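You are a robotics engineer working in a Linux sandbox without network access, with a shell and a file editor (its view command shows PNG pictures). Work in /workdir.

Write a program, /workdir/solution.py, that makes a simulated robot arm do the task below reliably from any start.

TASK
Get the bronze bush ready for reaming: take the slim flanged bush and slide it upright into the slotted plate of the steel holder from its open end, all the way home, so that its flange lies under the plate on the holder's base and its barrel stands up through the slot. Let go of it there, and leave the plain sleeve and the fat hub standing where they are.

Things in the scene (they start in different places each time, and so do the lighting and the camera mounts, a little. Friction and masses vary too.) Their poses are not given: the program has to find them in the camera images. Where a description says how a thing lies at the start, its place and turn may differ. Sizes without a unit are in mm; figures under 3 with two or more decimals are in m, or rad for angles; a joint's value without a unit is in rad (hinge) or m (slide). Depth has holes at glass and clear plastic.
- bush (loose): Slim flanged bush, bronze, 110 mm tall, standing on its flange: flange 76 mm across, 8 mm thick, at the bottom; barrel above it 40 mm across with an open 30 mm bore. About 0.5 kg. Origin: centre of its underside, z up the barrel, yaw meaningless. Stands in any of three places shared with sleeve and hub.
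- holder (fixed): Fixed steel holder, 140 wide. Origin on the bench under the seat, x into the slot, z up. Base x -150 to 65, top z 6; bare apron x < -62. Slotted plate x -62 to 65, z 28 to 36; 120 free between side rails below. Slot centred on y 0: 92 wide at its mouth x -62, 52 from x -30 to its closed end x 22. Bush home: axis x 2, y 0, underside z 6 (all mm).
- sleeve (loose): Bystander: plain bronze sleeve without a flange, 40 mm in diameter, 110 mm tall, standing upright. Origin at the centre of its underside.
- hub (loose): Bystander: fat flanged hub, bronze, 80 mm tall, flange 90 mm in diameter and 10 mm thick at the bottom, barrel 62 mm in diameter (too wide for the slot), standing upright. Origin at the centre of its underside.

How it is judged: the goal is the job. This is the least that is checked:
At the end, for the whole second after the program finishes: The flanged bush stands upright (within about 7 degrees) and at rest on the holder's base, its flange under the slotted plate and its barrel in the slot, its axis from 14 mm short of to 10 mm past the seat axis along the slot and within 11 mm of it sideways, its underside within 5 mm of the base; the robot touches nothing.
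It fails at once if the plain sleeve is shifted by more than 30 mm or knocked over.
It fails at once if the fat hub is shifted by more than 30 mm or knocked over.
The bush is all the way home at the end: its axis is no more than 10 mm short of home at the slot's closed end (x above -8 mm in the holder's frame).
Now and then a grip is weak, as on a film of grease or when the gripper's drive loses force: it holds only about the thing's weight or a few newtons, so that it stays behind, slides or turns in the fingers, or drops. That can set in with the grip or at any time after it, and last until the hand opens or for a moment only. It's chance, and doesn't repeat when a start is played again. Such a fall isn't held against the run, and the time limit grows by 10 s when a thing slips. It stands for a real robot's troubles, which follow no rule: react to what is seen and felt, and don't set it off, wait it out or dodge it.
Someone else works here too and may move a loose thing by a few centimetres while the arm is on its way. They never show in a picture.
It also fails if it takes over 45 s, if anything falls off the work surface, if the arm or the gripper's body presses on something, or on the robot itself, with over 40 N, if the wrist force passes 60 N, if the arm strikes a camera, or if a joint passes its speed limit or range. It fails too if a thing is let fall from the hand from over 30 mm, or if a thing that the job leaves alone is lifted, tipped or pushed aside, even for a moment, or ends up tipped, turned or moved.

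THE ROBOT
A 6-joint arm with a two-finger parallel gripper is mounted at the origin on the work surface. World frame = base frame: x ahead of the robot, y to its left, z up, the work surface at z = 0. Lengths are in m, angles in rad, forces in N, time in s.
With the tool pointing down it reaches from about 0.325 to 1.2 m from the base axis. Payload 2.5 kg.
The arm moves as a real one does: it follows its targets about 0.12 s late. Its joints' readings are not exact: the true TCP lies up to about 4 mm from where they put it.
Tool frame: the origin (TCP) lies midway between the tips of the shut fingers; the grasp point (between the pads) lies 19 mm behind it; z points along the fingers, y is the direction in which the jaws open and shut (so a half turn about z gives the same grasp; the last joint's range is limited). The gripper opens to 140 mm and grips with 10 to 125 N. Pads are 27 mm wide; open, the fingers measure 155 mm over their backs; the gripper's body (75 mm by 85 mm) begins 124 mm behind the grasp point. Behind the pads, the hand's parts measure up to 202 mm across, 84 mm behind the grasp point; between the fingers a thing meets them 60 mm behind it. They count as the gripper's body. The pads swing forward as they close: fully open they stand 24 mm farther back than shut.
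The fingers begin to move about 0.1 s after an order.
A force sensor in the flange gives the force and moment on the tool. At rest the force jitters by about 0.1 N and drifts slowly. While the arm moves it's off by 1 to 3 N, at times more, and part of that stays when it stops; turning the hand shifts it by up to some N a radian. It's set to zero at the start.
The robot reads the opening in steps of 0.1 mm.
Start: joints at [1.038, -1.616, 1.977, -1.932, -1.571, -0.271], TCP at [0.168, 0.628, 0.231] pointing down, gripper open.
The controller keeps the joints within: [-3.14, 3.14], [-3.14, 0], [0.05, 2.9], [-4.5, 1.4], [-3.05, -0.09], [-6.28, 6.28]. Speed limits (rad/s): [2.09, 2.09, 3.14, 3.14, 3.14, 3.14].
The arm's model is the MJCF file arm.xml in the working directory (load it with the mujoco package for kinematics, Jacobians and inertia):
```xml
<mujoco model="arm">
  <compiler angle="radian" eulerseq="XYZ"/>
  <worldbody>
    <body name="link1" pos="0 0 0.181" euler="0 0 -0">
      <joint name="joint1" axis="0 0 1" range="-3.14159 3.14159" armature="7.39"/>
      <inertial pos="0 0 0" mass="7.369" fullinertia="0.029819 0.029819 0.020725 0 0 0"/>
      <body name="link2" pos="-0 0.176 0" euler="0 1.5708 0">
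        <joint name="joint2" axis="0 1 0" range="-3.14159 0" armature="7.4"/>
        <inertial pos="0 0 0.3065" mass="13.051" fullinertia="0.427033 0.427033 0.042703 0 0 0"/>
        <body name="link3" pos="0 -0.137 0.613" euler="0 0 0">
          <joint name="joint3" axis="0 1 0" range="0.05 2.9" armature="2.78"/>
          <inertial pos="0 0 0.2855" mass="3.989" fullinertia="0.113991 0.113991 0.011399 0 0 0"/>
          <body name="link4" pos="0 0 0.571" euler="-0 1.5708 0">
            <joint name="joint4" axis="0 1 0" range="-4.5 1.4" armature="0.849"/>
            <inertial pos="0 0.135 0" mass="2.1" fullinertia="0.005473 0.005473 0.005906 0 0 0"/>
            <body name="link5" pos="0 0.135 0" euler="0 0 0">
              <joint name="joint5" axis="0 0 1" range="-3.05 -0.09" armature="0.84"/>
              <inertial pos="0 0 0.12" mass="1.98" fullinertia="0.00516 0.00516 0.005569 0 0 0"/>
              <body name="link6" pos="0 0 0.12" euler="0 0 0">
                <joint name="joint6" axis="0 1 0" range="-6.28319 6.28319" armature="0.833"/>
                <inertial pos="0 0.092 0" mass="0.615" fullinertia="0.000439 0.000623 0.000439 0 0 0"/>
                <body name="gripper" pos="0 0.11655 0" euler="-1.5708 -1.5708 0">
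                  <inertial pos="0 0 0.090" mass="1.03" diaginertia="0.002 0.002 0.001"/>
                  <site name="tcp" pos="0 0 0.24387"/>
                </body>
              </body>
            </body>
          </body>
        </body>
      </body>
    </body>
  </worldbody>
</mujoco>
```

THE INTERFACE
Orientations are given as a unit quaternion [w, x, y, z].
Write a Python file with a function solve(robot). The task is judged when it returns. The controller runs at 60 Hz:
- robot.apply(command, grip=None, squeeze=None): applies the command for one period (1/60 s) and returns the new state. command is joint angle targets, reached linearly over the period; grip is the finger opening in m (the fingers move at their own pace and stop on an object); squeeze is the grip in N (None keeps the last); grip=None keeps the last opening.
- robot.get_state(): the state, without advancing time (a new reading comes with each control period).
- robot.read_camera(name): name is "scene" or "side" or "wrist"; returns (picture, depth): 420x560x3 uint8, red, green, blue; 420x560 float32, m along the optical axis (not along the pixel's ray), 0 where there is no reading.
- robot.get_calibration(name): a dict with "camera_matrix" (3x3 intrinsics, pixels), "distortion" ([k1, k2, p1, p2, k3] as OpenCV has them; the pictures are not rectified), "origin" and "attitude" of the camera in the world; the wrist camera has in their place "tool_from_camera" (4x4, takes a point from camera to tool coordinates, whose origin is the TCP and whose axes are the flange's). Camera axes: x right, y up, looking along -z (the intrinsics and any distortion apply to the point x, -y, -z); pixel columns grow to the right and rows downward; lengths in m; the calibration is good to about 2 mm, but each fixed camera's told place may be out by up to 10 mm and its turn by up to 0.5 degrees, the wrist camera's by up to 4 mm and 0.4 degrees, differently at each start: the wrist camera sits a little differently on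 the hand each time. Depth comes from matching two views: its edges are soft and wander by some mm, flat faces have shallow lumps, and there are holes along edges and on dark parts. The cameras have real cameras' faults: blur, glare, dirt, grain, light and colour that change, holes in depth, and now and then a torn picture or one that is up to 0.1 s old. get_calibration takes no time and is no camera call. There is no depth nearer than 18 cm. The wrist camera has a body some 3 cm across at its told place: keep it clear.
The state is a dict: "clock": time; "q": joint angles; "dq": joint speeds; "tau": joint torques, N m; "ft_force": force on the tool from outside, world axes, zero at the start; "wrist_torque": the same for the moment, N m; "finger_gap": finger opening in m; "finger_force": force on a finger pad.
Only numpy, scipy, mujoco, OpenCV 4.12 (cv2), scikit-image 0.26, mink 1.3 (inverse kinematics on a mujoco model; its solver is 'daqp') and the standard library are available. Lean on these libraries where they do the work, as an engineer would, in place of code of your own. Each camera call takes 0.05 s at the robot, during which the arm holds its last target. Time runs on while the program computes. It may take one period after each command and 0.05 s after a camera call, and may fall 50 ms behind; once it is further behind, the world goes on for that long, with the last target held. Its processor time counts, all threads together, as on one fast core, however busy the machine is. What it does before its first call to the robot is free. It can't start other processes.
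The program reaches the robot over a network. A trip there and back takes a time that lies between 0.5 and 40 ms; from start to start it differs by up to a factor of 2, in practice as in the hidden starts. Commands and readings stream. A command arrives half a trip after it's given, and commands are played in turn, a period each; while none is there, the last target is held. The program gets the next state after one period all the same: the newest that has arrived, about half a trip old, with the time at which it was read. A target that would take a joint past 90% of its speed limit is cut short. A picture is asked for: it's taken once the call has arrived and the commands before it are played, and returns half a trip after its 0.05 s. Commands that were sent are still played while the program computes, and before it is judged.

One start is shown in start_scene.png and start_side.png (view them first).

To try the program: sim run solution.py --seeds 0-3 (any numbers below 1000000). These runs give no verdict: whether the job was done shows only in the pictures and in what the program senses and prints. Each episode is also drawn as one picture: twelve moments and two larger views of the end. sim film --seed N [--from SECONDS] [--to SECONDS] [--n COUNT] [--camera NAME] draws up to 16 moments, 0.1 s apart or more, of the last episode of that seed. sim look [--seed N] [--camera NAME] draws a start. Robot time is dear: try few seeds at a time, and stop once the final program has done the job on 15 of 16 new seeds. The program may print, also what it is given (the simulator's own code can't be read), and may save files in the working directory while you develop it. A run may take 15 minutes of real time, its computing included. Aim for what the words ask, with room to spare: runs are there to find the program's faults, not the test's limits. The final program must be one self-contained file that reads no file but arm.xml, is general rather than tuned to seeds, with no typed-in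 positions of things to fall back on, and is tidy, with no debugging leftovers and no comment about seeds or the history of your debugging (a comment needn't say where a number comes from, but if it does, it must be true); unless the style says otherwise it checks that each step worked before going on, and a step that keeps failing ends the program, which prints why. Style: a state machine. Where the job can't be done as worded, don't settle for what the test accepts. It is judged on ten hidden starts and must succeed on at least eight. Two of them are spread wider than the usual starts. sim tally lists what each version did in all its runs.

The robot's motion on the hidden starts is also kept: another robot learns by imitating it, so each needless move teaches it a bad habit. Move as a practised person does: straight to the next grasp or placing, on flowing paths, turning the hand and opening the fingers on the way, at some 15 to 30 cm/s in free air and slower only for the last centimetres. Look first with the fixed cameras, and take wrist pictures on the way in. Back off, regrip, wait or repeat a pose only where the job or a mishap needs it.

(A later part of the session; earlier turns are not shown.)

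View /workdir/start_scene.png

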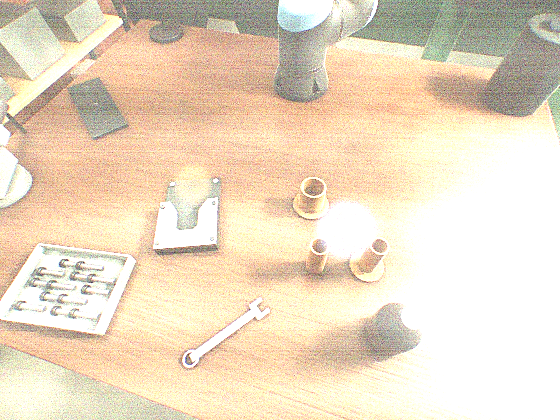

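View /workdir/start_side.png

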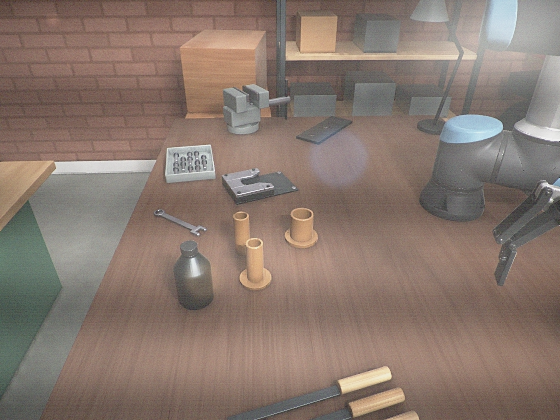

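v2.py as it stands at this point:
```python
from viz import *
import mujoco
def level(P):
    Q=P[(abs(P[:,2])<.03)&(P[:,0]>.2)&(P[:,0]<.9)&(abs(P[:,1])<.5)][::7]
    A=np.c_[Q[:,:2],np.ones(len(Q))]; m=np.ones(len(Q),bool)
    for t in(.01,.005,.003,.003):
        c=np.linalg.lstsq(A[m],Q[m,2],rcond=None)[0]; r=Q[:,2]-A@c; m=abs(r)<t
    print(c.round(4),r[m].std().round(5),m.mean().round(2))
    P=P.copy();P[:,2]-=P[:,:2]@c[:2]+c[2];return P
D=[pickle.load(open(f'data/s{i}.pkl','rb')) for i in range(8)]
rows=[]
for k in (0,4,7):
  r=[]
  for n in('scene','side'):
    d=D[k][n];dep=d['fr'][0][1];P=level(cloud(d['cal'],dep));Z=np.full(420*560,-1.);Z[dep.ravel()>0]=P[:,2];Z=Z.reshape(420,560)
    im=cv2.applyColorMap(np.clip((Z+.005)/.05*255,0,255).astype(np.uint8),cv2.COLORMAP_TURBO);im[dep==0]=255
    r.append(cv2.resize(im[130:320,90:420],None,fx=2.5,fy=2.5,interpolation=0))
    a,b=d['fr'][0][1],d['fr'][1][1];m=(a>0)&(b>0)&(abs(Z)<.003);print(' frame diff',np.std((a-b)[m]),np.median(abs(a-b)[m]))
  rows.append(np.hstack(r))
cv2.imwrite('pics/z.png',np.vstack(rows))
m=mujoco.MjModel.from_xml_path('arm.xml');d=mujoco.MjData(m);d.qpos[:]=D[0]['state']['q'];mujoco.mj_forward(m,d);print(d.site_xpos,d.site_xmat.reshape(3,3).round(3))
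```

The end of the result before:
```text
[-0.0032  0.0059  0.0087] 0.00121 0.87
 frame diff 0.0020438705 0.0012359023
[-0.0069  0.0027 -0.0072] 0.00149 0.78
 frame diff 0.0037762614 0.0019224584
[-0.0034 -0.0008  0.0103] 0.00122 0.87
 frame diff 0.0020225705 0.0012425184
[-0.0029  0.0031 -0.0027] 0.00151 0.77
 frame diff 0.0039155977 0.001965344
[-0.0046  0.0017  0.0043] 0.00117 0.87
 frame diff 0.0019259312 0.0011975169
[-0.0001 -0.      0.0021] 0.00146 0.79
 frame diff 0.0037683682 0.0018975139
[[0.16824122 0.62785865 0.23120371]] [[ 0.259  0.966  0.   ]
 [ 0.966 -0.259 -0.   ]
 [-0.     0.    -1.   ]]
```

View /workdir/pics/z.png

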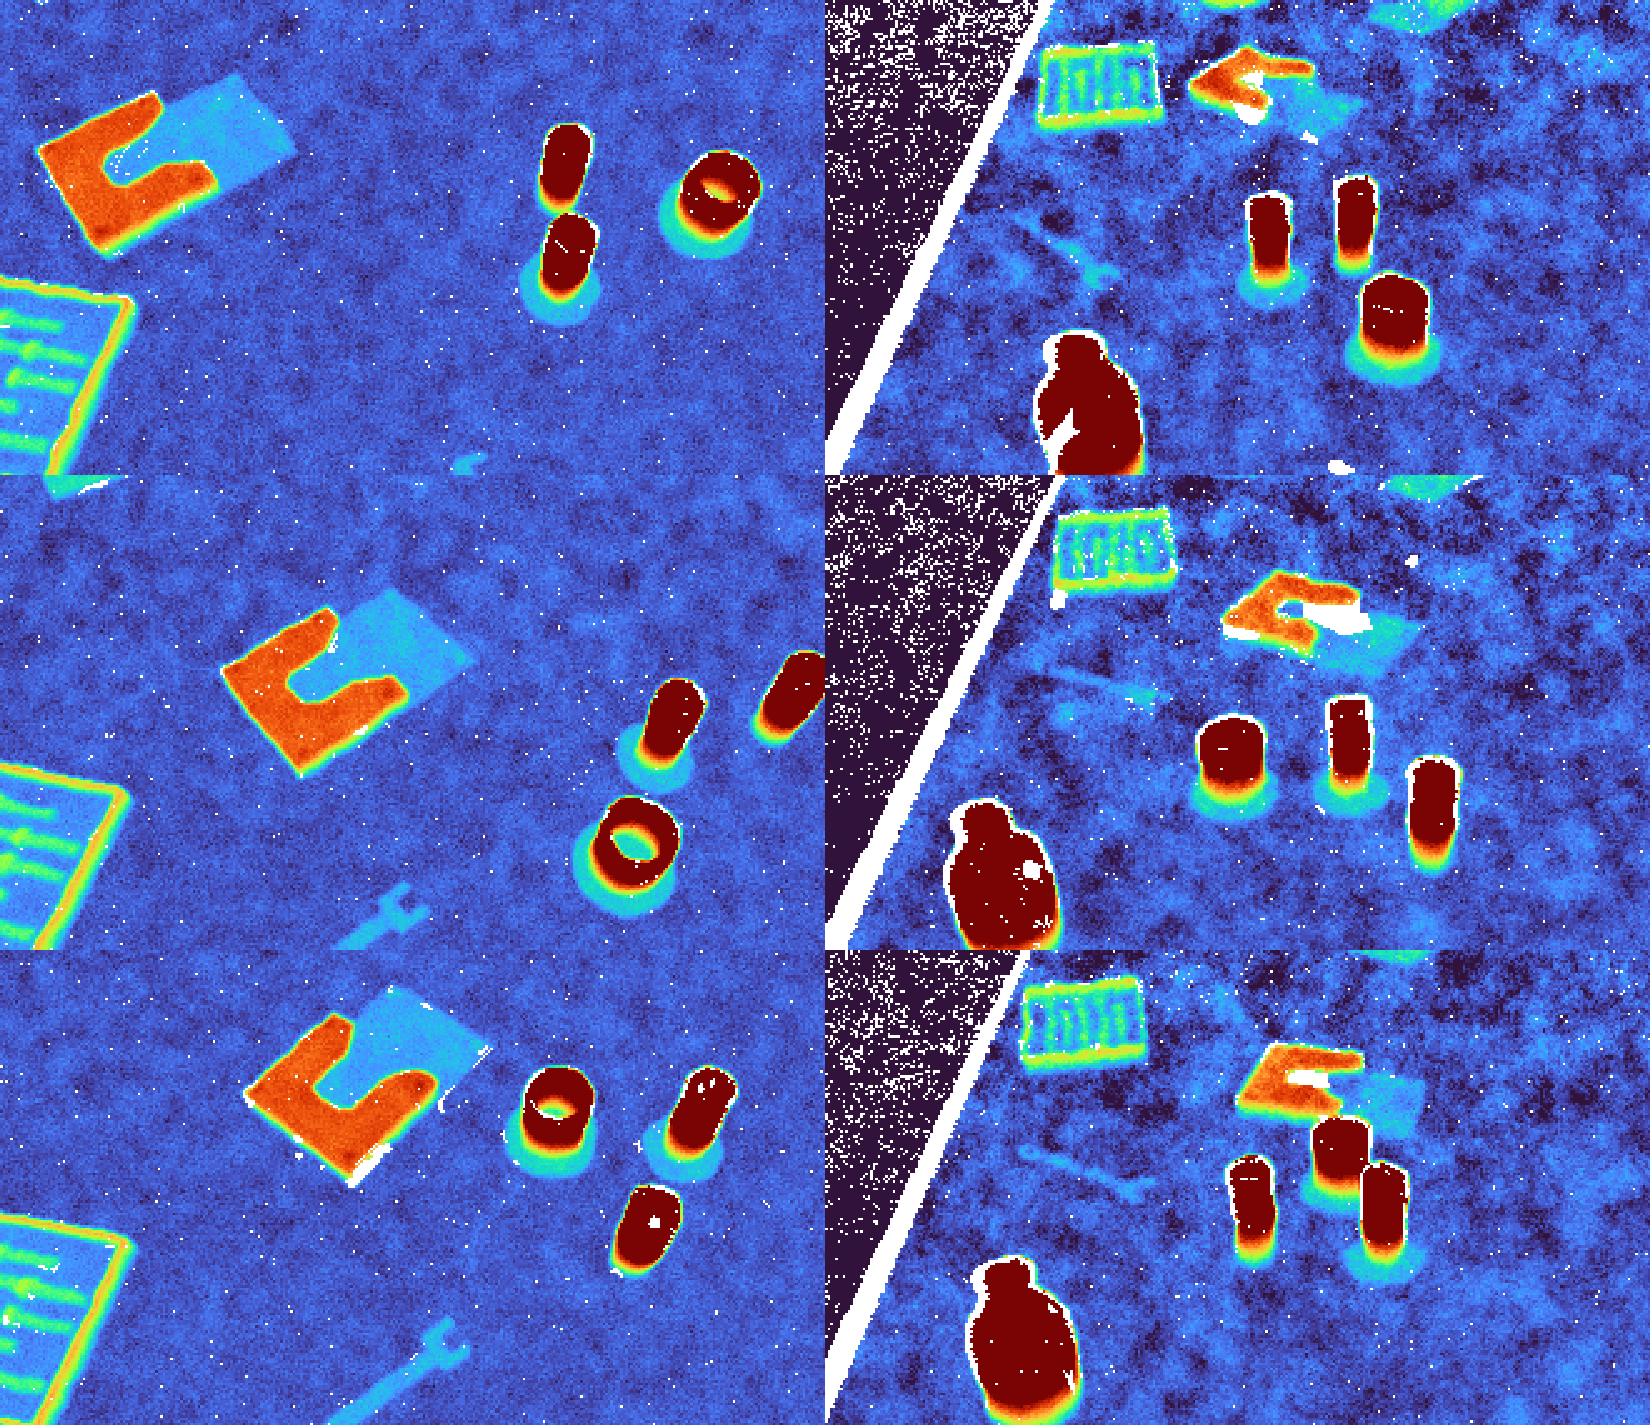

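```bash
cd /workdir; cat > p1.py <<'E'
"""Slide the flanged bronze bush into the slotted steel holder.

A state machine: SURVEY, APPROACH, GRIP, CARRY, SLIDE, SEAT, RELEASE, with REGRIP after a mishap.
Things are found in depth pictures that are levelled on the bench. Units are m, rad, N and s.
A hand pose is [x, y, z, yaw, lean about world x, lean about world y] of the downward TCP.
"""
from collections import Counter, deque, namedtuple

import cv2
import mink
import mujoco
import numpy as np
from scipy.interpolate import BPoly
from scipy.optimize import least_squares
from scipy.spatial import cKDTree
from scipy.spatial.transform import Rotation

cv2.setNumThreads(1)

# The things.
BUSH_HEIGHT, BARREL_R, BORE_R, FLANGE_R, FLANGE_TOP = 0.110, 0.020, 0.015, 0.038, 0.008
HUB_HEIGHT, HUB_BARREL_R = 0.080, 0.031
FOOT_R = {"sleeve": 0.020, "hub": 0.045}
BASE_TOP, PLATE_TOP, HOLDER_HALF_WIDTH = 0.006, 0.036, 0.070
APRON_X, MOUTH_X, THROAT_X, SLOT_END_X, BACK_X, HOME_X = -0.150, -0.062, -0.030, 0.022, 0.065, 0.002
MOUTH_HALF_WIDTH, SLOT_HALF_WIDTH = 0.046, 0.026

# The robot.
DT = 1 / 60
REACH = (0.335, 1.15)


# ---------------------------------------------------------------- geometry

def turn(angle):
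    c, s = np.cos(angle), np.sin(angle)
    return np.array([[c, -s], [s, c]])


def heading(angle):
    return np.stack([np.cos(angle), np.sin(angle)], -1)


def wrap(angle):
    return (angle + np.pi) % (2 * np.pi) - np.pi


def norm(vectors):
    return np.linalg.norm(vectors, axis=-1)


def ease(u):
    u = np.clip(u, 0, 1)
    return u * u * (3 - 2 * u)


def bezier(controls, count=40):
    return BPoly(np.asarray(controls)[:, None], [0, 1])(np.linspace(0, 1, count))


def arc_length(points):
    return np.r_[0, np.cumsum(norm(np.diff(points, axis=0)))]


def frame(rotation, origin):
    result = np.eye(4)
    result[:3, :3], result[:3, 3] = rotation, origin
    return result


def into(pose, points):
    """World points in the coordinates of a 4x4 frame."""
    return (points - pose[:3, 3]) @ pose[:3, :3]


def leaning(lean):
    return Rotation.from_rotvec([lean[0], lean[1], 0]).as_matrix()


def hand_rotation(yaw, lean=(0, 0)):
    c, s = np.cos(yaw), np.sin(yaw)
    return leaning(lean) @ np.array([[c, s, 0], [s, -c, 0], [0, 0, -1]])


def thin(points, count):
    return points[::len(points) // count + 1]


def box_distance(a, b, a_range, b_range):
    """Signed distance from the points (a, b) to a rectangle."""
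    da = np.maximum(a_range[0] - a, a - a_range[1])
    db = np.maximum(b_range[0] - b, b - b_range[1])
    return np.hypot(np.maximum(da, 0), np.maximum(db, 0)) + np.minimum(np.maximum(da, db), 0)


class Holder(namedtuple("Holder", "xy yaw")):
    def local(self, xy):
        return (xy - self.xy) @ turn(self.yaw)

    def world(self, x, y=0.0):
        return self.xy + turn(self.yaw) @ [x, y]

    def outline_distance(self, xy, front=MOUTH_X):
        p = self.local(xy)
        return box_distance(p[..., 0], p[..., 1], (front, BACK_X), (-HOLDER_HALF_WIDTH, HOLDER_HALF_WIDTH))

    def plate_distance(self, xy):
        """Signed distance to the slotted plate as seen from above."""
        p = self.local(xy)
        x, y = p[..., 0], abs(p[..., 1]) - SLOT_HALF_WIDTH
        flare = np.arctan2(MOUTH_HALF_WIDTH - SLOT_HALF_WIDTH, THROAT_X - MOUTH_X)
        sides = np.minimum(y, y * np.cos(flare) + (x - THROAT_X) * np.sin(flare))
        return np.maximum(self.outline_distance(xy), -np.maximum(sides, x - SLOT_END_X))


Bush = namedtuple("Bush", "origin lean")


# ---------------------------------------------------------------- perception

View = namedtuple("View", "points camera")


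class Camera:
    """Turns depth pictures into world points, with the bench at z = 0 and the hand left out."""

    def __init__(self, calibration, stride):
        self.stride = stride
        self.on_hand = "tool_from_camera" in calibration
        if self.on_hand:
            self.mount = np.array(calibration["tool_from_camera"])
        else:
            attitude = Rotation.from_quat(np.roll(calibration["attitude"], -1))
            self.mount = frame(attitude.as_matrix(), calibration["origin"])
        rows, columns = np.mgrid[:420:stride, :560:stride]
        pixels = np.stack([columns, rows], -1).reshape(-1, 1, 2).astype(float)
        flat = cv2.undistortPoints(pixels, calibration["camera_matrix"], calibration["distortion"])[:, 0]
        self.rays = np.c_[flat[:, 0], -flat[:, 1], -np.ones(len(flat))]

    def view(self, depth, tool, gap):
        pose = tool @ self.mount if self.on_hand else self.mount
        depth = depth[::self.stride, ::self.stride].ravel()
        valid = (depth > 0) & (depth < 2)
        local = self.rays[valid] * depth[valid, None]
        pose = self.level(pose, thin(local, 4000))
        if pose is None:
            return None
        points = local @ pose[:3, :3].T + pose[:3, 3]
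        radius = np.hypot(points[:, 0], points[:, 1])
        points = points[(points[:, 2] > -0.01) & (points[:, 2] < 0.3) & (radius > 0.2) & (radius < REACH[1])]
        x, y, z = into(tool, points).T
        fingers = (z < 0.004) & (abs(x) < 0.019) & (abs(y) > gap / 2 - 0.004) & (abs(y) < gap / 2 + 0.02)
        body = (z < -0.06) & (abs(x) < 0.11) & (abs(y) < 0.11)
        return View(points[~(fingers | body)], pose)

    @staticmethod
    def level(pose, local):
        """The camera's pose, corrected in height and tilt so that the bench lies at z = 0."""
        points = local @ pose[:3, :3].T + pose[:3, 3]
        points = points[abs(points[:, 2]) < 0.035]
        if len(points) < 300:
            return None
        basis = np.c_[points[:, :2] - pose[:2, 3], np.ones(len(points))]
        plane = np.array([0, 0, np.percentile(points[:, 2], 25)])
        for band in (0.005, 0.004, 0.003, 0.002, 0.002, 0.0015):
            near = abs(points[:, 2] - basis @ plane) < band
            if near.sum() < 150:
                return None
            plane = np.linalg.lstsq(basis[near], points[near, 2], rcond=None)[0]
        if norm(plane[:2]) > 0.04:
            return None
        return frame(leaning([-plane[1], plane[0]]) @ pose[:3, :3], pose[:3, 3] - [0, 0, plane[2]])


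def find_rims(points, height, radius):
    """Centres of the upright tubes of this outer radius that end at about this height."""
    points = points[(points[:, 2] > height - 0.012) & (points[:, 2] < height + 0.045)]
    band = points[points[:, 2] < height + 0.014]
    above = points[points[:, 2] > height + 0.018]
    if len(band) < 15:
        return []
    cells = ((band[:, :2] - band[:, :2].min(0)) / 0.004).astype(int)
    grid = np.zeros(cells.max(0) + 1, np.uint8)
    grid[tuple(cells.T)] = 1
    count, labels = cv2.connectedComponents(cv2.dilate(grid, np.ones((2, 2), np.uint8)))
    labels = labels[tuple(cells.T)]
    centres = []
    for label in range(1, count):
        xy = band[labels == label, :2]
        if len(xy) < 15:
            continue
        centre = np.linalg.lstsq(np.c_[2 * xy, np.ones(len(xy))], (xy ** 2).sum(1), rcond=None)[0][:2]
        spokes = xy - centre
        on_rim = abs(norm(spokes) - (radius - 0.003)) < 0.006
        sectors = np.unique(np.floor(np.arctan2(*spokes[on_rim].T) / (np.pi / 6)))
        taller = (norm(above[:, :2] - centre) < radius + 0.005).sum() > 0.2 * len(xy)
        if on_rim.mean() > 0.7 and len(sectors) >= 7 and not taller:
            centres.append(centre)
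    return centres


def find_parts(view):
    """Places of those of the bush, the sleeve and the hub that show clearly, by name."""
    parts = {"hub": centre for centre in find_rims(view.points, HUB_HEIGHT, HUB_BARREL_R)}
    low = view.points[view.points[:, 2] < 0.022]
    for centre in find_rims(view.points, BUSH_HEIGHT, BARREL_R):
        radius = np.hypot(low[:, 0] - centre[0], low[:, 1] - centre[1])
        foot = low[(radius > BARREL_R + 0.006) & (radius < FLANGE_R - 0.003), 2]
        if len(foot) >= 15:
            parts["bush" if np.median(foot) > 0.55 * FLANGE_TOP else "sleeve"] = centre
    return parts


def fit_bush(view, guess):
    """The bush's pose, fitted to the points near a guess; None if it isn't there."""
    def surface_distance(p, points):
        local = (points - p[:3]) @ leaning(p[3:])
        r, z = np.hypot(local[:, 0], local[:, 1]), local[:, 2]
        return np.minimum(box_distance(r, z, (BORE_R, BARREL_R), (-0.01, BUSH_HEIGHT)),
                          box_distance(r, z, (BORE_R, FLANGE_R), (-0.01, FLANGE_TOP)))

    near = view.points[norm(view.points[:, :2] - guess.origin[:2]) < 0.06]
    p = np.r_[guess.origin, guess.lean]
    for slack, scale in ((0.012, 0.003), (0.004, 0.001)):
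        local = (near - p[:3]) @ leaning(p[3:])
        r = norm(local[:, :2])
        barrel = (r < BARREL_R + slack) & (near[:, 2] > PLATE_TOP + 0.012)
        if barrel.sum() < 60:
            return None
        rise = np.percentile(local[barrel, 2], 93) - BUSH_HEIGHT
        p[2] += rise
        flange = (r > BARREL_R + 0.005) & (r < FLANGE_R - 0.004) & (abs(local[:, 2] - rise - FLANGE_TOP) < 0.006)
        points = np.vstack([thin(near[barrel], 400), thin(near[flange], 100)])
        fit = least_squares(surface_distance, p, args=(points,), loss="cauchy", f_scale=scale,
                            x_scale=[1, 1, 1, 15, 15], ftol=1e-3, max_nfev=10)
        p = fit.x
    return Bush(p[:3], p[3:]) if np.mean(abs(fit.fun) < 0.0025) > 0.6 else None


def plate_evidence(view):
    """Where the rays cross the level of the plate's top, and whether they end there."""
    points = view.points[view.points[:, 2] < PLATE_TOP + 0.007]
    eye = view.camera[:3, 3]
    share = (eye[2] - PLATE_TOP) / (eye[2] - points[:, 2])
    return eye[:2] + (points[:, :2] - eye[:2]) * share[:, None], points[:, 2] > PLATE_TOP - 0.007


def fit_holder(view, guess):
    """The holder's pose, fitted to the plate's outline near a guess; None if too little of it fits."""
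    xy, solid = plate_evidence(view)
    near = guess.outline_distance(xy) < 0.025
    xy, solid = xy[near], solid[near]

    def mismatch(p, chosen, softness):
        return 0.5 - 0.5 * np.tanh(Holder(p[:2], p[2]).plate_distance(xy[chosen]) / softness) - solid[chosen]

    holder = guess
    for band, softness in ((0.025, 0.006), (0.006, 0.002)):
        chosen = thin(np.flatnonzero(abs(holder.plate_distance(xy)) < band), 1500)
        if solid[chosen].sum() < 60:
            return None
        p = least_squares(mismatch, np.r_[holder.xy, holder.yaw], args=(chosen, softness),
                          x_scale=[0.01, 0.01, 0.15], ftol=1e-4, max_nfev=12).x
        holder = Holder(p[:2], p[2])
    inside = holder.plate_distance(xy) < 0
    overlap = (inside & solid).sum() / (inside | solid).sum()
    left = holder.local(xy[solid])[:, 1] > 0
    return holder if overlap > 0.7 and 0.2 < left.mean() < 0.8 else None


def find_holder(view):
    """Search the whole bench, at every turn, for the slotted plate."""
    cell, half = 0.006, 19
    xy, solid = plate_evidence(view)
    corner = xy.min(0)
    cells = ((xy - corner) / cell).astype(int)
    grid = np.zeros(cells.max(0) + 1, np.float32)
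    grid[tuple(cells.T)] = np.where(solid, 1, -1)
    patch = np.moveaxis(np.mgrid[-half:half + 1, -half:half + 1], 0, -1) * cell
    matches = []
    for yaw in np.radians(np.arange(-180, 180, 10)):
        distance = Holder(np.zeros(2), yaw).plate_distance(patch)
        template = np.select([distance < 0, distance < 0.02], [1, -1]).astype(np.float32)
        _, score, _, (column, row) = cv2.minMaxLoc(cv2.matchTemplate(grid, template, cv2.TM_CCORR))
        matches.append((score, Holder(corner + (np.array([row, column]) + half + 0.5) * cell, yaw)))
    return fit_holder(view, max(matches, key=lambda match: match[0])[1])
E
cat > t1.py <<'E'
from p1 import *
import pickle,time
np.set_printoptions(precision=4,suppress=True,linewidth=200)
tool=frame(hand_rotation(np.radians(75)),[.168,.628,.231])
for i in range(8):
    d=pickle.load(open(f'data/s{i}.pkl','rb'))
    for n in('scene','side'):
        c=Camera(d[n]['cal'],1)
        for k in range(2):
            t=time.time();v=c.view(d[n]['fr'][k][1],tool,.14);t1=time.time();p=find_parts(v);t2=time.time();h=find_holder(v);t3=time.time()
            b=fit_bush(v,Bush(np.r_[p['bush'],0],np.zeros(2))) if 'bush' in p else None
            print(i,n,[p.get(x) for x in('bush','sleeve','hub')],h and np.r_[h],b and np.r_[b],(np.diff([t,t1,t2,t3,time.time()])*1e3).round())
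E
OMP_NUM_THREADS=1 python t1.py | sed 's/array//g'
```

```text
0 scene [([0.5968, 0.1573]), ([0.5059, 0.1303]), ([0.4784, 0.2733])] [ 0.6183 -0.2848 -0.5711] [ 0.5937  0.1547  0.0002 -0.0227  0.0147] [30. 15. 72. 13.]
0 scene [([0.5966, 0.1567]), ([0.5056, 0.1304]), ([0.4791, 0.2739])] [ 0.6182 -0.2846 -0.5748] [ 0.5967  0.1549 -0.0008 -0.0178 -0.0187] [24.  9. 60.  9.]
0 side [([0.5998, 0.1593]), ([0.5068, 0.1316]), ([0.4805, 0.2765])] [ 0.6257 -0.2777 -0.5871] [ 0.6017  0.1574 -0.0004 -0.0225 -0.0279] [10.  5. 44. 17.]
0 side [([0.6009, 0.1601]), ([0.5066, 0.1326]), ([0.4794, 0.2762])] [ 0.6238 -0.276  -0.576 ] [ 0.5992  0.1633 -0.0027  0.0196  0.0103] [19.  7. 37.  9.]
1 scene [([0.495 , 0.0452]), ([0.4453, 0.3153]), ([0.6351, 0.2075])] [ 0.6737 -0.1004  0.5412] [0.4933 0.0447 0.0001 0.0041 0.0016] [16.  9. 49. 10.]
1 scene [([0.4943, 0.0446]), ([0.4457, 0.3155]), ([0.6351, 0.2072])] [ 0.6738 -0.1007  0.5415] [ 0.4914  0.0431  0.0002 -0.0033  0.0155] [14.  8. 45. 10.]
1 side [([0.4905, 0.0463]), ([0.4434, 0.3196]), ([0.6313, 0.2112])] [ 0.6685 -0.0881  0.5536] [ 0.4889  0.0525 -0.0035  0.0363  0.0212] [ 9.  5. 28. 10.]
1 side [([0.4922, 0.0472]), ([0.4422, 0.319 ]), ([0.6317, 0.2115])] [ 0.6681 -0.0887  0.5613] [ 0.4877  0.0467 -0.0017 -0.0314  0.0238] [ 9.  5. 29. 11.]
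2 scene [([0.54  , 0.3366]), ([0.4427, 0.268 ]), ([0.4758, 0.148 ])] [ 0.5808 -0.2058 -0.4816] [0.5367 0.3368 0.0003 0.0033 0.0132] [13.  8. 59. 11.]
2 scene [([0.5395, 0.3369]), ([0.443 , 0.2675]), ([0.4757, 0.1479])] [ 0.5805 -0.2062 -0.4852] [0.5368 0.3367 0.0004 0.0054 0.0101] [13.  8. 57. 10.]
2 side [([0.5475, 0.3423]), ([0.4513, 0.2733]), ([0.4834, 0.1529])] [ 0.5895 -0.1949 -0.4755] [ 0.5501  0.3428 -0.0004  0.0164 -0.0307] [10.  5. 30.  8.]
2 side [([0.5484, 0.3416]), ([0.4515, 0.273 ]), ([0.4837, 0.1532])] [ 0.5886 -0.1937 -0.468 ] [ 0.5458  0.3398 -0.0002 -0.0026  0.0309] [ 9.  5. 29.  9.]
3 scene [([0.4496, 0.2077]), ([0.641 , 0.2589]), ([0.5237, 0.103 ])] [ 0.5219 -0.1777  0.104 ] [ 0.4448  0.207   0.0008 -0.0066  0.0355] [13.  8. 58. 11.]
3 scene [([0.4487, 0.2073]), ([0.6412, 0.2591]), ([0.5245, 0.1027])] [ 0.522  -0.1776  0.1046] [ 0.4481  0.207   0.0006 -0.009   0.0014] [13.  8. 56.  9.]
3 side [([0.448 , 0.2109]), ([0.641, 0.262]), ([0.5228, 0.1039])] [ 0.5166 -0.1751  0.0876] [ 0.4493  0.2086  0.0012 -0.0017 -0.007 ] [10.  5. 40. 10.]
3 side [([0.4466, 0.2113]), ([0.6416, 0.2635]), ([0.5217, 0.1041])] [ 0.5181 -0.1753  0.1167] [ 0.4441  0.2076 -0.0002 -0.0298  0.0165] [10.  5. 30.  9.]
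4 scene [([0.5286, 0.2419]), ([0.4579, 0.3423]), ([0.645 , 0.2387])] [ 0.5838 -0.0922 -0.4943] [ 0.5254  0.2408 -0.0001 -0.0146  0.0144] [16.  9. 56. 10.]
4 scene [([0.5281, 0.2416]), ([0.4577, 0.3424]), ([0.6445, 0.2384])] [ 0.5834 -0.0924 -0.4949] [ 0.525   0.2405 -0.0006 -0.0094  0.0152] [14.  9. 57. 10.]
4 side [([0.5321, 0.2374]), ([0.4603, 0.3393]), ([0.647 , 0.2353])] [ 0.5842 -0.0883 -0.5405] [ 0.5278  0.2356  0.0008 -0.0119  0.0155] [ 9.  6. 36. 10.]
4 side [([0.5322, 0.2391]), ([0.4603, 0.3394]), ([0.6469, 0.2356])] [ 0.5838 -0.0889 -0.5294] [ 0.5293  0.2364  0.001  -0.0091  0.0312] [10.  5. 29. 10.]
5 scene [([0.6647, 0.1308]), ([0.5005, 0.1315]), ([0.5072, 0.2945])] [ 0.616  -0.2215 -0.2462] [ 0.6632  0.1306  0.0004 -0.005  -0.0013] [15. 10. 58.  9.]
5 scene [([0.6644, 0.131 ]), ([0.4997, 0.131 ]), ([0.5071, 0.2945])] [ 0.6166 -0.2218 -0.2551] [ 0.6652  0.1332 -0.0003  0.0166 -0.0238] [14.  9. 57. 12.]
5 side [([0.6582, 0.1345]), ([0.4959, 0.1357]), ([0.5022, 0.2983])] [ 0.6051 -0.2089 -0.283 ] [ 0.6565  0.1294  0.0002 -0.0432  0.0218] [10.  5. 38. 10.]
5 side [([0.659 , 0.1338]), ([0.4962, 0.1325]), ([0.5028, 0.2975])] [ 0.6074 -0.2099 -0.227 ] [ 0.6573  0.1317 -0.0008 -0.0149 -0.0048] [10.  5. 38. 10.]
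6 scene [([0.5835, 0.2104]), ([0.4527, 0.34  ]), ([0.4698, 0.1201])] [ 0.5985 -0.2127 -0.1405] [ 0.5804  0.2101  0.0001 -0.013   0.0167] [16.  9. 57. 11.]
6 scene [([0.5842, 0.2099]), ([0.4529, 0.3398]), ([0.4702, 0.1198])] [ 0.5987 -0.2124 -0.1385] [ 0.5893  0.2079 -0.0017 -0.0103 -0.0603] [14.  9. 58. 10.]
6 side [([0.5758, 0.2226]), ([0.4457, 0.3533]), ([0.4612, 0.1323])] [ 0.5842 -0.1989 -0.1913] [ 0.5725  0.2213 -0.0004 -0.0017  0.0363] [ 9.  5. 39.  9.]
6 side [([0.577 , 0.2221]), ([0.4459, 0.3531]), ([0.4632, 0.1334])] [ 0.5843 -0.1962 -0.155 ] [ 0.5711  0.219  -0.0003 -0.0253  0.0548] [ 9.  5. 38.  9.]
7 scene [([0.4716, 0.2421]), ([0.5971, 0.2243]), ([0.5018, 0.1213])] [ 0.5326 -0.0841 -0.3238] [ 0.4704  0.2445 -0.001   0.0253 -0.0021] [14.  8. 38.  9.]
7 scene [([0.4714, 0.2422]), ([0.5973, 0.2246]), ([0.5016, 0.1217])] [ 0.5326 -0.0836 -0.3263] [ 0.469   0.2436 -0.0003  0.012   0.0119] [14.  8. 47.  9.]
7 side [([0.4773, 0.2445]), ([0.6025, 0.229 ]), ([0.5073, 0.1233])] [ 0.5363 -0.0726 -0.3397] [ 0.4788  0.2464 -0.0009  0.0169 -0.0226] [10.  5. 31.  8.]
7 side [([0.4776, 0.245 ]), ([0.6026, 0.228 ]), ([0.5081, 0.124 ])] [ 0.5399 -0.0735 -0.3244] [ 0.4791  0.2473 -0.0013  0.0265 -0.0181] [ 9.  5. 31.  8.]
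```

```bash
cd /workdir; python - <<'E'
s=open('p1.py').read()
s=s.replace('''REACH = (0.335, 1.15)
''','''REACH = (0.335, 1.15)
OPENING, SQUEEZE = 0.090, 45.0

# The job.
GRIP_DEPTH = 0.042      # of the finger tips below the bush's rim
CLEAR_Z = 0.135         # at this height the finger tips pass over all three parts
CARRY_Z = 0.018         # of the bush's underside, while it is carried round the other parts
SLIDE_Z = BASE_TOP + 0.003
ENTRY_X = -0.085        # where the carry runs into the slide, in the holder's frame
MARGIN = 0.025          # between the carried bush and other things
FREE_SPEED, CARRY_SPEED, NEAR_SPEED, FEEL_SPEED, ACCELERATION = 0.28, 0.22, 0.09, 0.015, 0.7
''')
open('p1.py','w').write(s)
E
cat > p2.py <<'E'


# ---------------------------------------------------------------- motion

class Route:
    """A path of hand poses, run within speed and acceleration limits; it can be bent on the way."""
    METRIC = np.array([1, 1, 1, 0.13, 0.13, 0.13])

    def __init__(self, poses, limits, speed=0.0, end_speed=0.0):
        along = arc_length(poses * self.METRIC)
        even = np.linspace(0, along[-1], int(along[-1] / 0.002) + 3)
        self.poses = np.stack([np.interp(even, along, column) for column in np.transpose(poses)], 1)
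        self.limits = np.interp(even, along, np.broadcast_to(limits, along.shape))
        self.speed, self.end_speed, self.done = speed, end_speed, 0.0
        self.retime()

    def retime(self):
        self.along = arc_length(self.poses * self.METRIC) + np.arange(len(self.poses)) * 1e-9
        squared = np.r_[self.limits[:-1], self.end_speed] ** 2 + 2 * ACCELERATION * self.along
        self.ceiling = np.minimum.accumulate(squared[::-1])[::-1] - 2 * ACCELERATION * self.along

    @property
    def left(self):
        return self.along[-1] - self.done

    def bend(self, shift, within):
        """Shift the rest of the path, blending the shift in over the given length."""
        self.poses += ease((self.along - self.done) / within)[:, None] * shift
        self.retime()

    def advance(self):
        ceiling = np.sqrt(max(np.interp(self.done, self.along, self.ceiling), 0.004 ** 2))
        self.speed = min(self.speed + ACCELERATION * DT, ceiling)
        self.done = min(self.done + self.speed * DT, self.along[-1])
        return np.array([np.interp(self.done, self.along, column) for column in self.poses.T])


class Arm:
    """Hand poses in, joint targets out; keeps the newest readings."""

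    def __init__(self, robot):
        model = mujoco.MjModel.from_xml_path("arm.xml")
        self.commanded, self.measured = mink.Configuration(model), mink.Configuration(model)
        self.task = mink.FrameTask("tcp", "site", position_cost=1.0, orientation_cost=0.5)
        self.limits = [mink.ConfigurationLimit(model)]
        self.robot = robot
        self.cameras = {name: Camera(robot.get_calibration(name), stride)
                        for name, stride in (("scene", 1), ("side", 1), ("wrist", 2))}
        self.state = robot.get_state()
        self.commanded.update(self.state["q"])
        self.forces = deque([self.state["ft_force"]], maxlen=30)
        self.recent = deque(maxlen=6)
        self.grip = None
        self.halt()

    def tool(self, q=None):
        self.measured.update(self.state["q"] if q is None else q)
        return self.measured.get_transform_frame_to_world("tcp", "site").as_matrix()

    def force(self, count=3):
        return np.mean(list(self.forces)[-count:], axis=0)

    def halt(self):
        """Make the place where the hand is now its target."""
        tool = self.tool()
        self.pose = np.r_[tool[:3, 3], np.arctan2(tool[1, 0], tool[0, 0]), tool[1, 2], -tool[0, 2]]
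        self.recent.extend([self.pose] * self.recent.maxlen)

    def step(self, pose=None):
        if pose is not None:
            self.pose = pose
        self.recent.append(self.pose)
        smooth = np.mean(self.recent, axis=0)
        self.task.set_target(mink.SE3.from_matrix(frame(hand_rotation(smooth[3], smooth[4:]), smooth[:3])))
        velocity = mink.solve_ik(self.commanded, [self.task], DT, "daqp", damping=1e-8, limits=self.limits)
        self.commanded.integrate_inplace(velocity, DT)
        self.state = self.robot.apply(self.commanded.q, grip=self.grip, squeeze=SQUEEZE)
        self.forces.append(self.state["ft_force"])

    def follow(self, route):
        """Run a route, yielding after every period so that the caller can watch and break off."""
        while route.left > 0:
            self.step(route.advance())
            yield

    def wait(self, condition, seconds):
        for _ in range(round(seconds / DT)):
            self.step()
            if condition():
                return True
        return False

    def look(self, name):
        depth = self.robot.read_camera(name)[1]
        self.state = self.robot.get_state()
        return self.cameras[name].view(depth, self.tool(), self.state["finger_gap"])


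# ---------------------------------------------------------------- planning

def choose_grip_yaw(bush_xy, others, from_yaw, to_yaw):
    """The turn of the hand that keeps the open fingers clear of the neighbours with the least turning."""
    to_yaw = from_yaw + wrap(to_yaw - from_yaw)
    yaws = np.r_[to_yaw + np.radians(np.arange(-90, 91, 5)), from_yaw]
    cost = abs(yaws - from_yaw) + 1.2 * abs(yaws - to_yaw)
    for name, xy in others.items():
        a, b = heading(yaws) @ (xy - bush_xy), heading(yaws + np.pi / 2) @ (xy - bush_xy)
        span = OPENING / 2 + 0.015
        room = box_distance(a, b, (-0.015, 0.015), (-span, span)) - (HUB_BARREL_R if name == "hub" else BARREL_R)
        cost += 4000 * np.maximum(0.035 - room, 0) ** 2
    return yaws[np.argmin(cost)]


def plan_approach(start, goal):
    """One arc from the hand to above the bush and down along its axis."""
    axis = np.r_[leaning(goal[4:])[:, 2], 0, 0, 0]
    above = goal + axis * (CLEAR_Z - BUSH_HEIGHT + GRIP_DEPTH)
    corner = above + axis * max(start[2] - above[2], 0)
    before = corner.copy()
    before[:3] += 0.15 * (start[:3] - corner[:3])
    poses = np.vstack([bezier([start, (start + before) / 2, before, corner, above], 80), goal])
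    left = arc_length(poses[::-1, :3])[::-1]
    return Route(poses, np.interp(left, [0, 0.07, 0.2], [NEAR_SPEED, 0.13, FREE_SPEED]))


def plan_carry(start, holder, others, clutter):
    """Points for the bush's underside, and speeds, on a curve that runs into the slot's mouth.

    The bush stays low if a short curve round the other things has room; otherwise it goes over them.
    """
    def room(xy):
        rail = holder.local(xy)
        gaps = [holder.plate_distance(xy) - BARREL_R,
                box_distance(rail[..., 0], abs(rail[..., 1]), (MOUTH_X, BACK_X), (0.06, 0.07)) - FLANGE_R + 0.008,
                norm(xy) - REACH[0] + MARGIN]
        gaps += [norm(xy - place) - FOOT_R[name] - FLANGE_R for name, place in others.items()]
        return np.min(gaps, axis=0)

    def clutter_room(xy):
        return clutter.query(xy, distance_upper_bound=0.2)[0] - FLANGE_R

    end = holder.world(ENTRY_X)
    span = norm(end - start[:2])
    bearing = np.arctan2(*(end - start[:2])[::-1])
    controls = np.array([[start[:2], start[:2] + lead * span * heading(bearing + swing),
                          holder.world(ENTRY_X - tail * min(span, 0.3)), end]
                         for swing in np.radians(np.arange(-135, 136, 15))
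                         for lead in (0.2, 0.4, 0.6, 0.9) for tail in (0.3, 0.45, 0.6, 0.8)])
    curves = bezier(controls.swapaxes(0, 1), 60).swapaxes(0, 1)
    lengths = norm(np.diff(curves, axis=1)).sum(1)
    first = min(room(start[:2]), clutter_room(start[:2]))
    needed = np.minimum(MARGIN, first - 0.001 + 0.15 * norm(curves - start[:2]))
    usable = np.all(room(curves) >= needed, axis=1) & (lengths < span + 0.25)
    curve = next((curves[i] for i in np.argsort(lengths)
                  if usable[i] and np.all(clutter_room(curves[i]) >= needed[i])), None)
    if curve is not None:
        along = arc_length(curve)
        z = SLIDE_Z + 0.002 + (CARRY_Z - SLIDE_Z - 0.002) * ease((along[-1] - along) / 0.07)
        level = np.c_[curve, z][along >= min(0.025, along[-1] / 2)]
        corner = np.r_[start[:2], level[0, 2]]
        points = np.vstack([bezier([start, corner, level[0]], 12), level[1:]])
    else:
        apron = holder.world(ENTRY_X - 0.025)
        top, low = CLEAR_Z + 0.05, SLIDE_Z + 0.002
        up, down = np.r_[start[:2], CLEAR_Z - 0.015], np.r_[apron, CLEAR_Z - 0.015]
        points = np.vstack([np.linspace(start, up, 12, endpoint=False),
                            bezier([up, np.r_[start[:2], top], np.r_[apron, top], down]),
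                            bezier([np.r_[apron, 0.06], np.r_[apron, low], np.r_[end, low]], 15)])
    along = arc_length(points)
    bend = norm(np.gradient(np.gradient(points, along, axis=0), along, axis=0))
    return points, np.clip(np.sqrt(ACCELERATION / (bend + 1e-6)), 0.05, CARRY_SPEED)


# ---------------------------------------------------------------- the job

class Failure(Exception):
    """The job can't go on."""


class Job:
    """Each state is a method that does one step, checks it and returns the next state."""
    MAX_VISITS = 5

    def __init__(self, robot):
        self.arm = Arm(robot)
        self.holder = None
        self.bush = None        # its pose when last seen
        self.held = None        # its origin in tool coordinates
        self.others = {}
        self.clutter = None
        self.unloaded = None    # the force reading with an empty hand

    def run(self):
        state, visits = self.survey, Counter()
        while state is not None:
            visits[state] += 1
            if visits[state] > self.MAX_VISITS:
                raise Failure(f"{state.__name__} was tried {self.MAX_VISITS} times")
            self.say(state.__name__)
            state = state()

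    def say(self, text):
        print(f"{self.arm.state['clock']:5.2f} s  {text}")

    def sight_bush(self, view):
        """Update the places of the parts from a wrist view; True if the bush was among them."""
        if view is None:
            return False
        parts = find_parts(view)
        rim = parts.pop("bush", None)
        self.others.update(parts)
        guess = self.bush if rim is None else Bush(np.r_[rim, 0], np.zeros(2))
        bush = fit_bush(view, guess)
        self.say(f"   {parts} {rim} {bush}")
        self.bush = bush or self.bush
        return bush is not None

    def sight_held(self, view):
        """The gripped bush's pose and its origin in tool coordinates, or None."""
        tool = view.camera @ np.linalg.inv(self.arm.cameras["wrist"].mount)
        bush = fit_bush(view, Bush(tool[:3, :3] @ self.held + tool[:3, 3], np.zeros(2)))
        self.say(f"   held {bush} {bush and into(tool, bush.origin)}")
        self.bush = bush or self.bush
        return bush and into(tool, bush.origin)

    def grip_pose(self, from_yaw):
        yaw = choose_grip_yaw(self.bush.origin[:2], self.others, from_yaw, self.holder.yaw)
        tip = self.bush.origin + leaning(self.bush.lean)[:, 2] * (BUSH_HEIGHT - GRIP_DEPTH)
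        return np.r_[tip, yaw, self.bush.lean * (norm(self.bush.lean) > 0.06)]

    def carrying(self, points, yaws):
        """Upright hand poses that put the gripped bush's underside at these points."""
        return np.array([np.r_[point - hand_rotation(yaw) @ self.held, yaw, 0, 0]
                         for point, yaw in zip(points, np.broadcast_to(yaws, len(points)))])

    def survey(self):
        view = self.arm.look("scene")
        self.holder = find_holder(view)
        parts = find_parts(view)
        self.say(f"{parts} {self.holder}")
        xy = view.points[view.points[:, 2] > 0.014, :2]
        xy = xy[self.holder.outline_distance(xy) > 0.05]
        for place in parts.values():
            xy = xy[norm(xy - place) > 0.13]
        self.clutter = cKDTree(xy)
        self.bush = Bush(np.r_[parts.pop("bush"), 0], np.zeros(2))
        self.others = parts
        return self.approach

    def approach(self):
        arm = self.arm
        arm.grip = OPENING
        route = plan_approach(arm.pose, self.grip_pose(arm.pose[3]))
        marks = [0.19, 0.075]
        for _ in arm.follow(route):
            if marks and route.left < marks[0]:
                marks.pop(0)
                if self.sight_bush(arm.look("wrist")):
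                    route.bend(self.grip_pose(route.poses[-1, 3]) - route.poses[-1], route.left - GRIP_DEPTH)
        return self.grip

    def grip(self):
        arm = self.arm
        arm.grip = 0.0
        arm.wait(lambda: arm.state["finger_force"] > 0.6 * SQUEEZE, 1.5)
        self.held = into(arm.tool(), self.bush.origin)
        view = arm.look("wrist")
        arm.cameras["wrist"].mount = np.linalg.inv(arm.tool()) @ view.camera
        self.held = self.sight_held(view)
        return self.carry

    def carry(self):
        arm = self.arm
        start = arm.pose[:3] + hand_rotation(arm.pose[3]) @ self.held
        points, speeds = plan_carry(start, self.holder, self.others, self.clutter)
        along = arc_length(points)
        poses = self.carrying(points, arm.pose[3] + wrap(self.holder.yaw - arm.pose[3]) * ease(along / along[-1]))
        route = Route(poses, speeds, end_speed=NEAR_SPEED)
        for _ in arm.follow(route):
            pass
        return self.slide

    def slide(self):
        arm = self.arm
        view = arm.look("wrist")
        self.holder = fit_holder(view, self.holder)
        self.sight_held(view)
        self.say(f"{self.holder}")
        start = arm.pose[:3] + hand_rotation(arm.pose[3]) @ self.held
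        x0, y0 = self.holder.local(start[:2])
        xs = np.linspace(x0, HOME_X + 0.008, 60)
        blend = 1 - ease((xs - x0) / 0.04)
        points = [np.r_[self.holder.world(x, y0 * b), SLIDE_Z + (start[2] - SLIDE_Z) * b] for x, b in zip(xs, blend)]
        route = Route(self.carrying(points, arm.pose[3]), np.interp(xs, [HOME_X - 0.03, HOME_X - 0.005], [NEAR_SPEED, FEEL_SPEED]), NEAR_SPEED)
        for _ in arm.follow(route):
            push = (np.median(arm.forces, axis=0) - arm.force())[:2] @ heading(self.holder.yaw)
            if push > (3 if route.left < 0.015 else 8):
                self.say(f"contact {route.left}")
                arm.halt()
                break
        return self.seat

    def seat(self):
        arm = self.arm
        base = np.median(arm.forces, axis=0)
        for _ in arm.follow(Route(np.array([arm.pose, arm.pose - [0, 0, 0.008, 0, 0, 0]]), 0.01)):
            if arm.force()[2] - base[2] > 4:
                arm.halt()
                break
        view = arm.look("wrist")
        self.sight_held(view)
        holder = fit_holder(view, self.holder)
        self.say(f"{holder} {holder and holder.local(self.bush.origin[:2])}")
        return self.release

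    def release(self):
        arm = self.arm
        arm.grip = 0.07
        arm.wait(lambda: arm.state["finger_gap"] > 0.052, 1.5)
        for _ in arm.follow(Route(np.array([arm.pose, arm.pose + [0, 0, 0.09, 0, 0, 0]]), CARRY_SPEED)):
            pass
        arm.wait(lambda: False, 0.15)
        view = arm.look("wrist")
        self.sight_bush(view)
        holder = fit_holder(view, self.holder)
        self.say(f"{holder} {holder and holder.local(self.bush.origin[:2])}")


def solve(robot):
    try:
        Job(robot).run()
    except Failure as failure:
        print(f"Stopped: {failure}")
E
cat > harness.py <<'E'


_solve = solve
def solve(robot):
    import pickle, time, traceback
    np.set_printoptions(precision=4, suppress=True, linewidth=200)
    log = dict(steps=[], pics=[], cal={})
    class R:
        def get_state(s): return robot.get_state()
        def get_calibration(s, n):
            log['cal'][n] = robot.get_calibration(n); return log['cal'][n]
        def apply(s, q, grip=None, squeeze=None):
            st = robot.apply(q, grip=grip, squeeze=squeeze); log['steps'].append((np.array(q), grip, st)); return st
        def read_camera(s, n):
            a = robot.get_state(); r = robot.read_camera(n); log['pics'].append((n, a, robot.get_state(), r)); return r
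    try: _solve(R())
    except Exception: print(traceback.format_exc())
    f = 'data/run_%d.pkl' % time.time_ns(); pickle.dump(log, open(f, 'wb')); print('LOG', f)
E
cat > go.sh <<'E'
#!/bin/bash
cd /workdir; cat p1.py p2.py > solution.py; cat solution.py $2 harness.py > dev.py
sim run dev.py --seeds $1 > last.txt; sed 's/array//g' last.txt | grep -v LOG
awk '/^seed/{s=$2; sub(":","",s)} /LOG/{print "mv "$2" data/r"s".pkl"}' last.txt | sh
E
chmod +x go.sh; cat p1.py p2.py > solution.py
cat > t2.py <<'E'
from solution import *
import pickle,time
ims=[]
for i in range(8):
    d=pickle.load(open(f'data/s{i}.pkl','rb'))
    class R:
        def get_state(s): return d['state']
        def get_calibration(s,n): return d[n]['cal']
        def read_camera(s,n): return d[n]['fr'][0]
    t=time.time();j=Job(R());t0=time.time();j.survey();t1=time.time()
    p,v=plan_carry(j.bush.origin,j.holder,j.others,j.clutter);print(t0-t,t1-t0,time.time()-t1,p[:,2].max(),v.min())
    g=np.moveaxis(np.mgrid[.2:1:.002,-.4:.5:.002],0,-1);im=np.zeros(g.shape[:2]+(3,),np.uint8)
    im[j.holder.outline_distance(g,APRON_X)<0]=70;im[j.holder.plate_distance(g)<0]=200
    im[j.clutter.query(g)[0]<.002]=(255,100,0)
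    im[cKDTree(p[:,:2]).query(g)[0]<FLANGE_R,1]=120
    for n,x in j.others.items(): im[norm(g-x)<FOOT_R[n]]=(0,0,255)
    ims.append(im)
cv2.imwrite('pics/plan.png',np.vstack([np.hstack(ims[:4]),np.hstack(ims[4:])]))
E
OMP_NUM_THREADS=1 python t2.py | grep -v hub
```

View /workdir/pics/plan.png

```text
0.04541182518005371 0.0764768123626709 0.00596165657043457 0.018 0.10024250993761491
0.0489804744720459 0.0687856674194336 0.00600433349609375 0.018 0.10082238566393434
0.04731345176696777 0.07702016830444336 0.005682945251464844 0.018 0.1002573318670027
0.04013657569885254 0.07734942436218262 0.005834817886352539 0.018 0.10011607478934445
0.03495478630065918 0.07666420936584473 0.005726337432861328 0.018 0.10111565136832869
0.035839080810546875 0.07429361343383789 0.0054547786712646484 0.018 0.10053218065424938
0.03661775588989258 0.08840346336364746 0.00542759895324707 0.018 0.10090081201183893
0.03578615188598633 0.06200671195983887 0.0059070587158203125 0.018 0.10036278407331645
```

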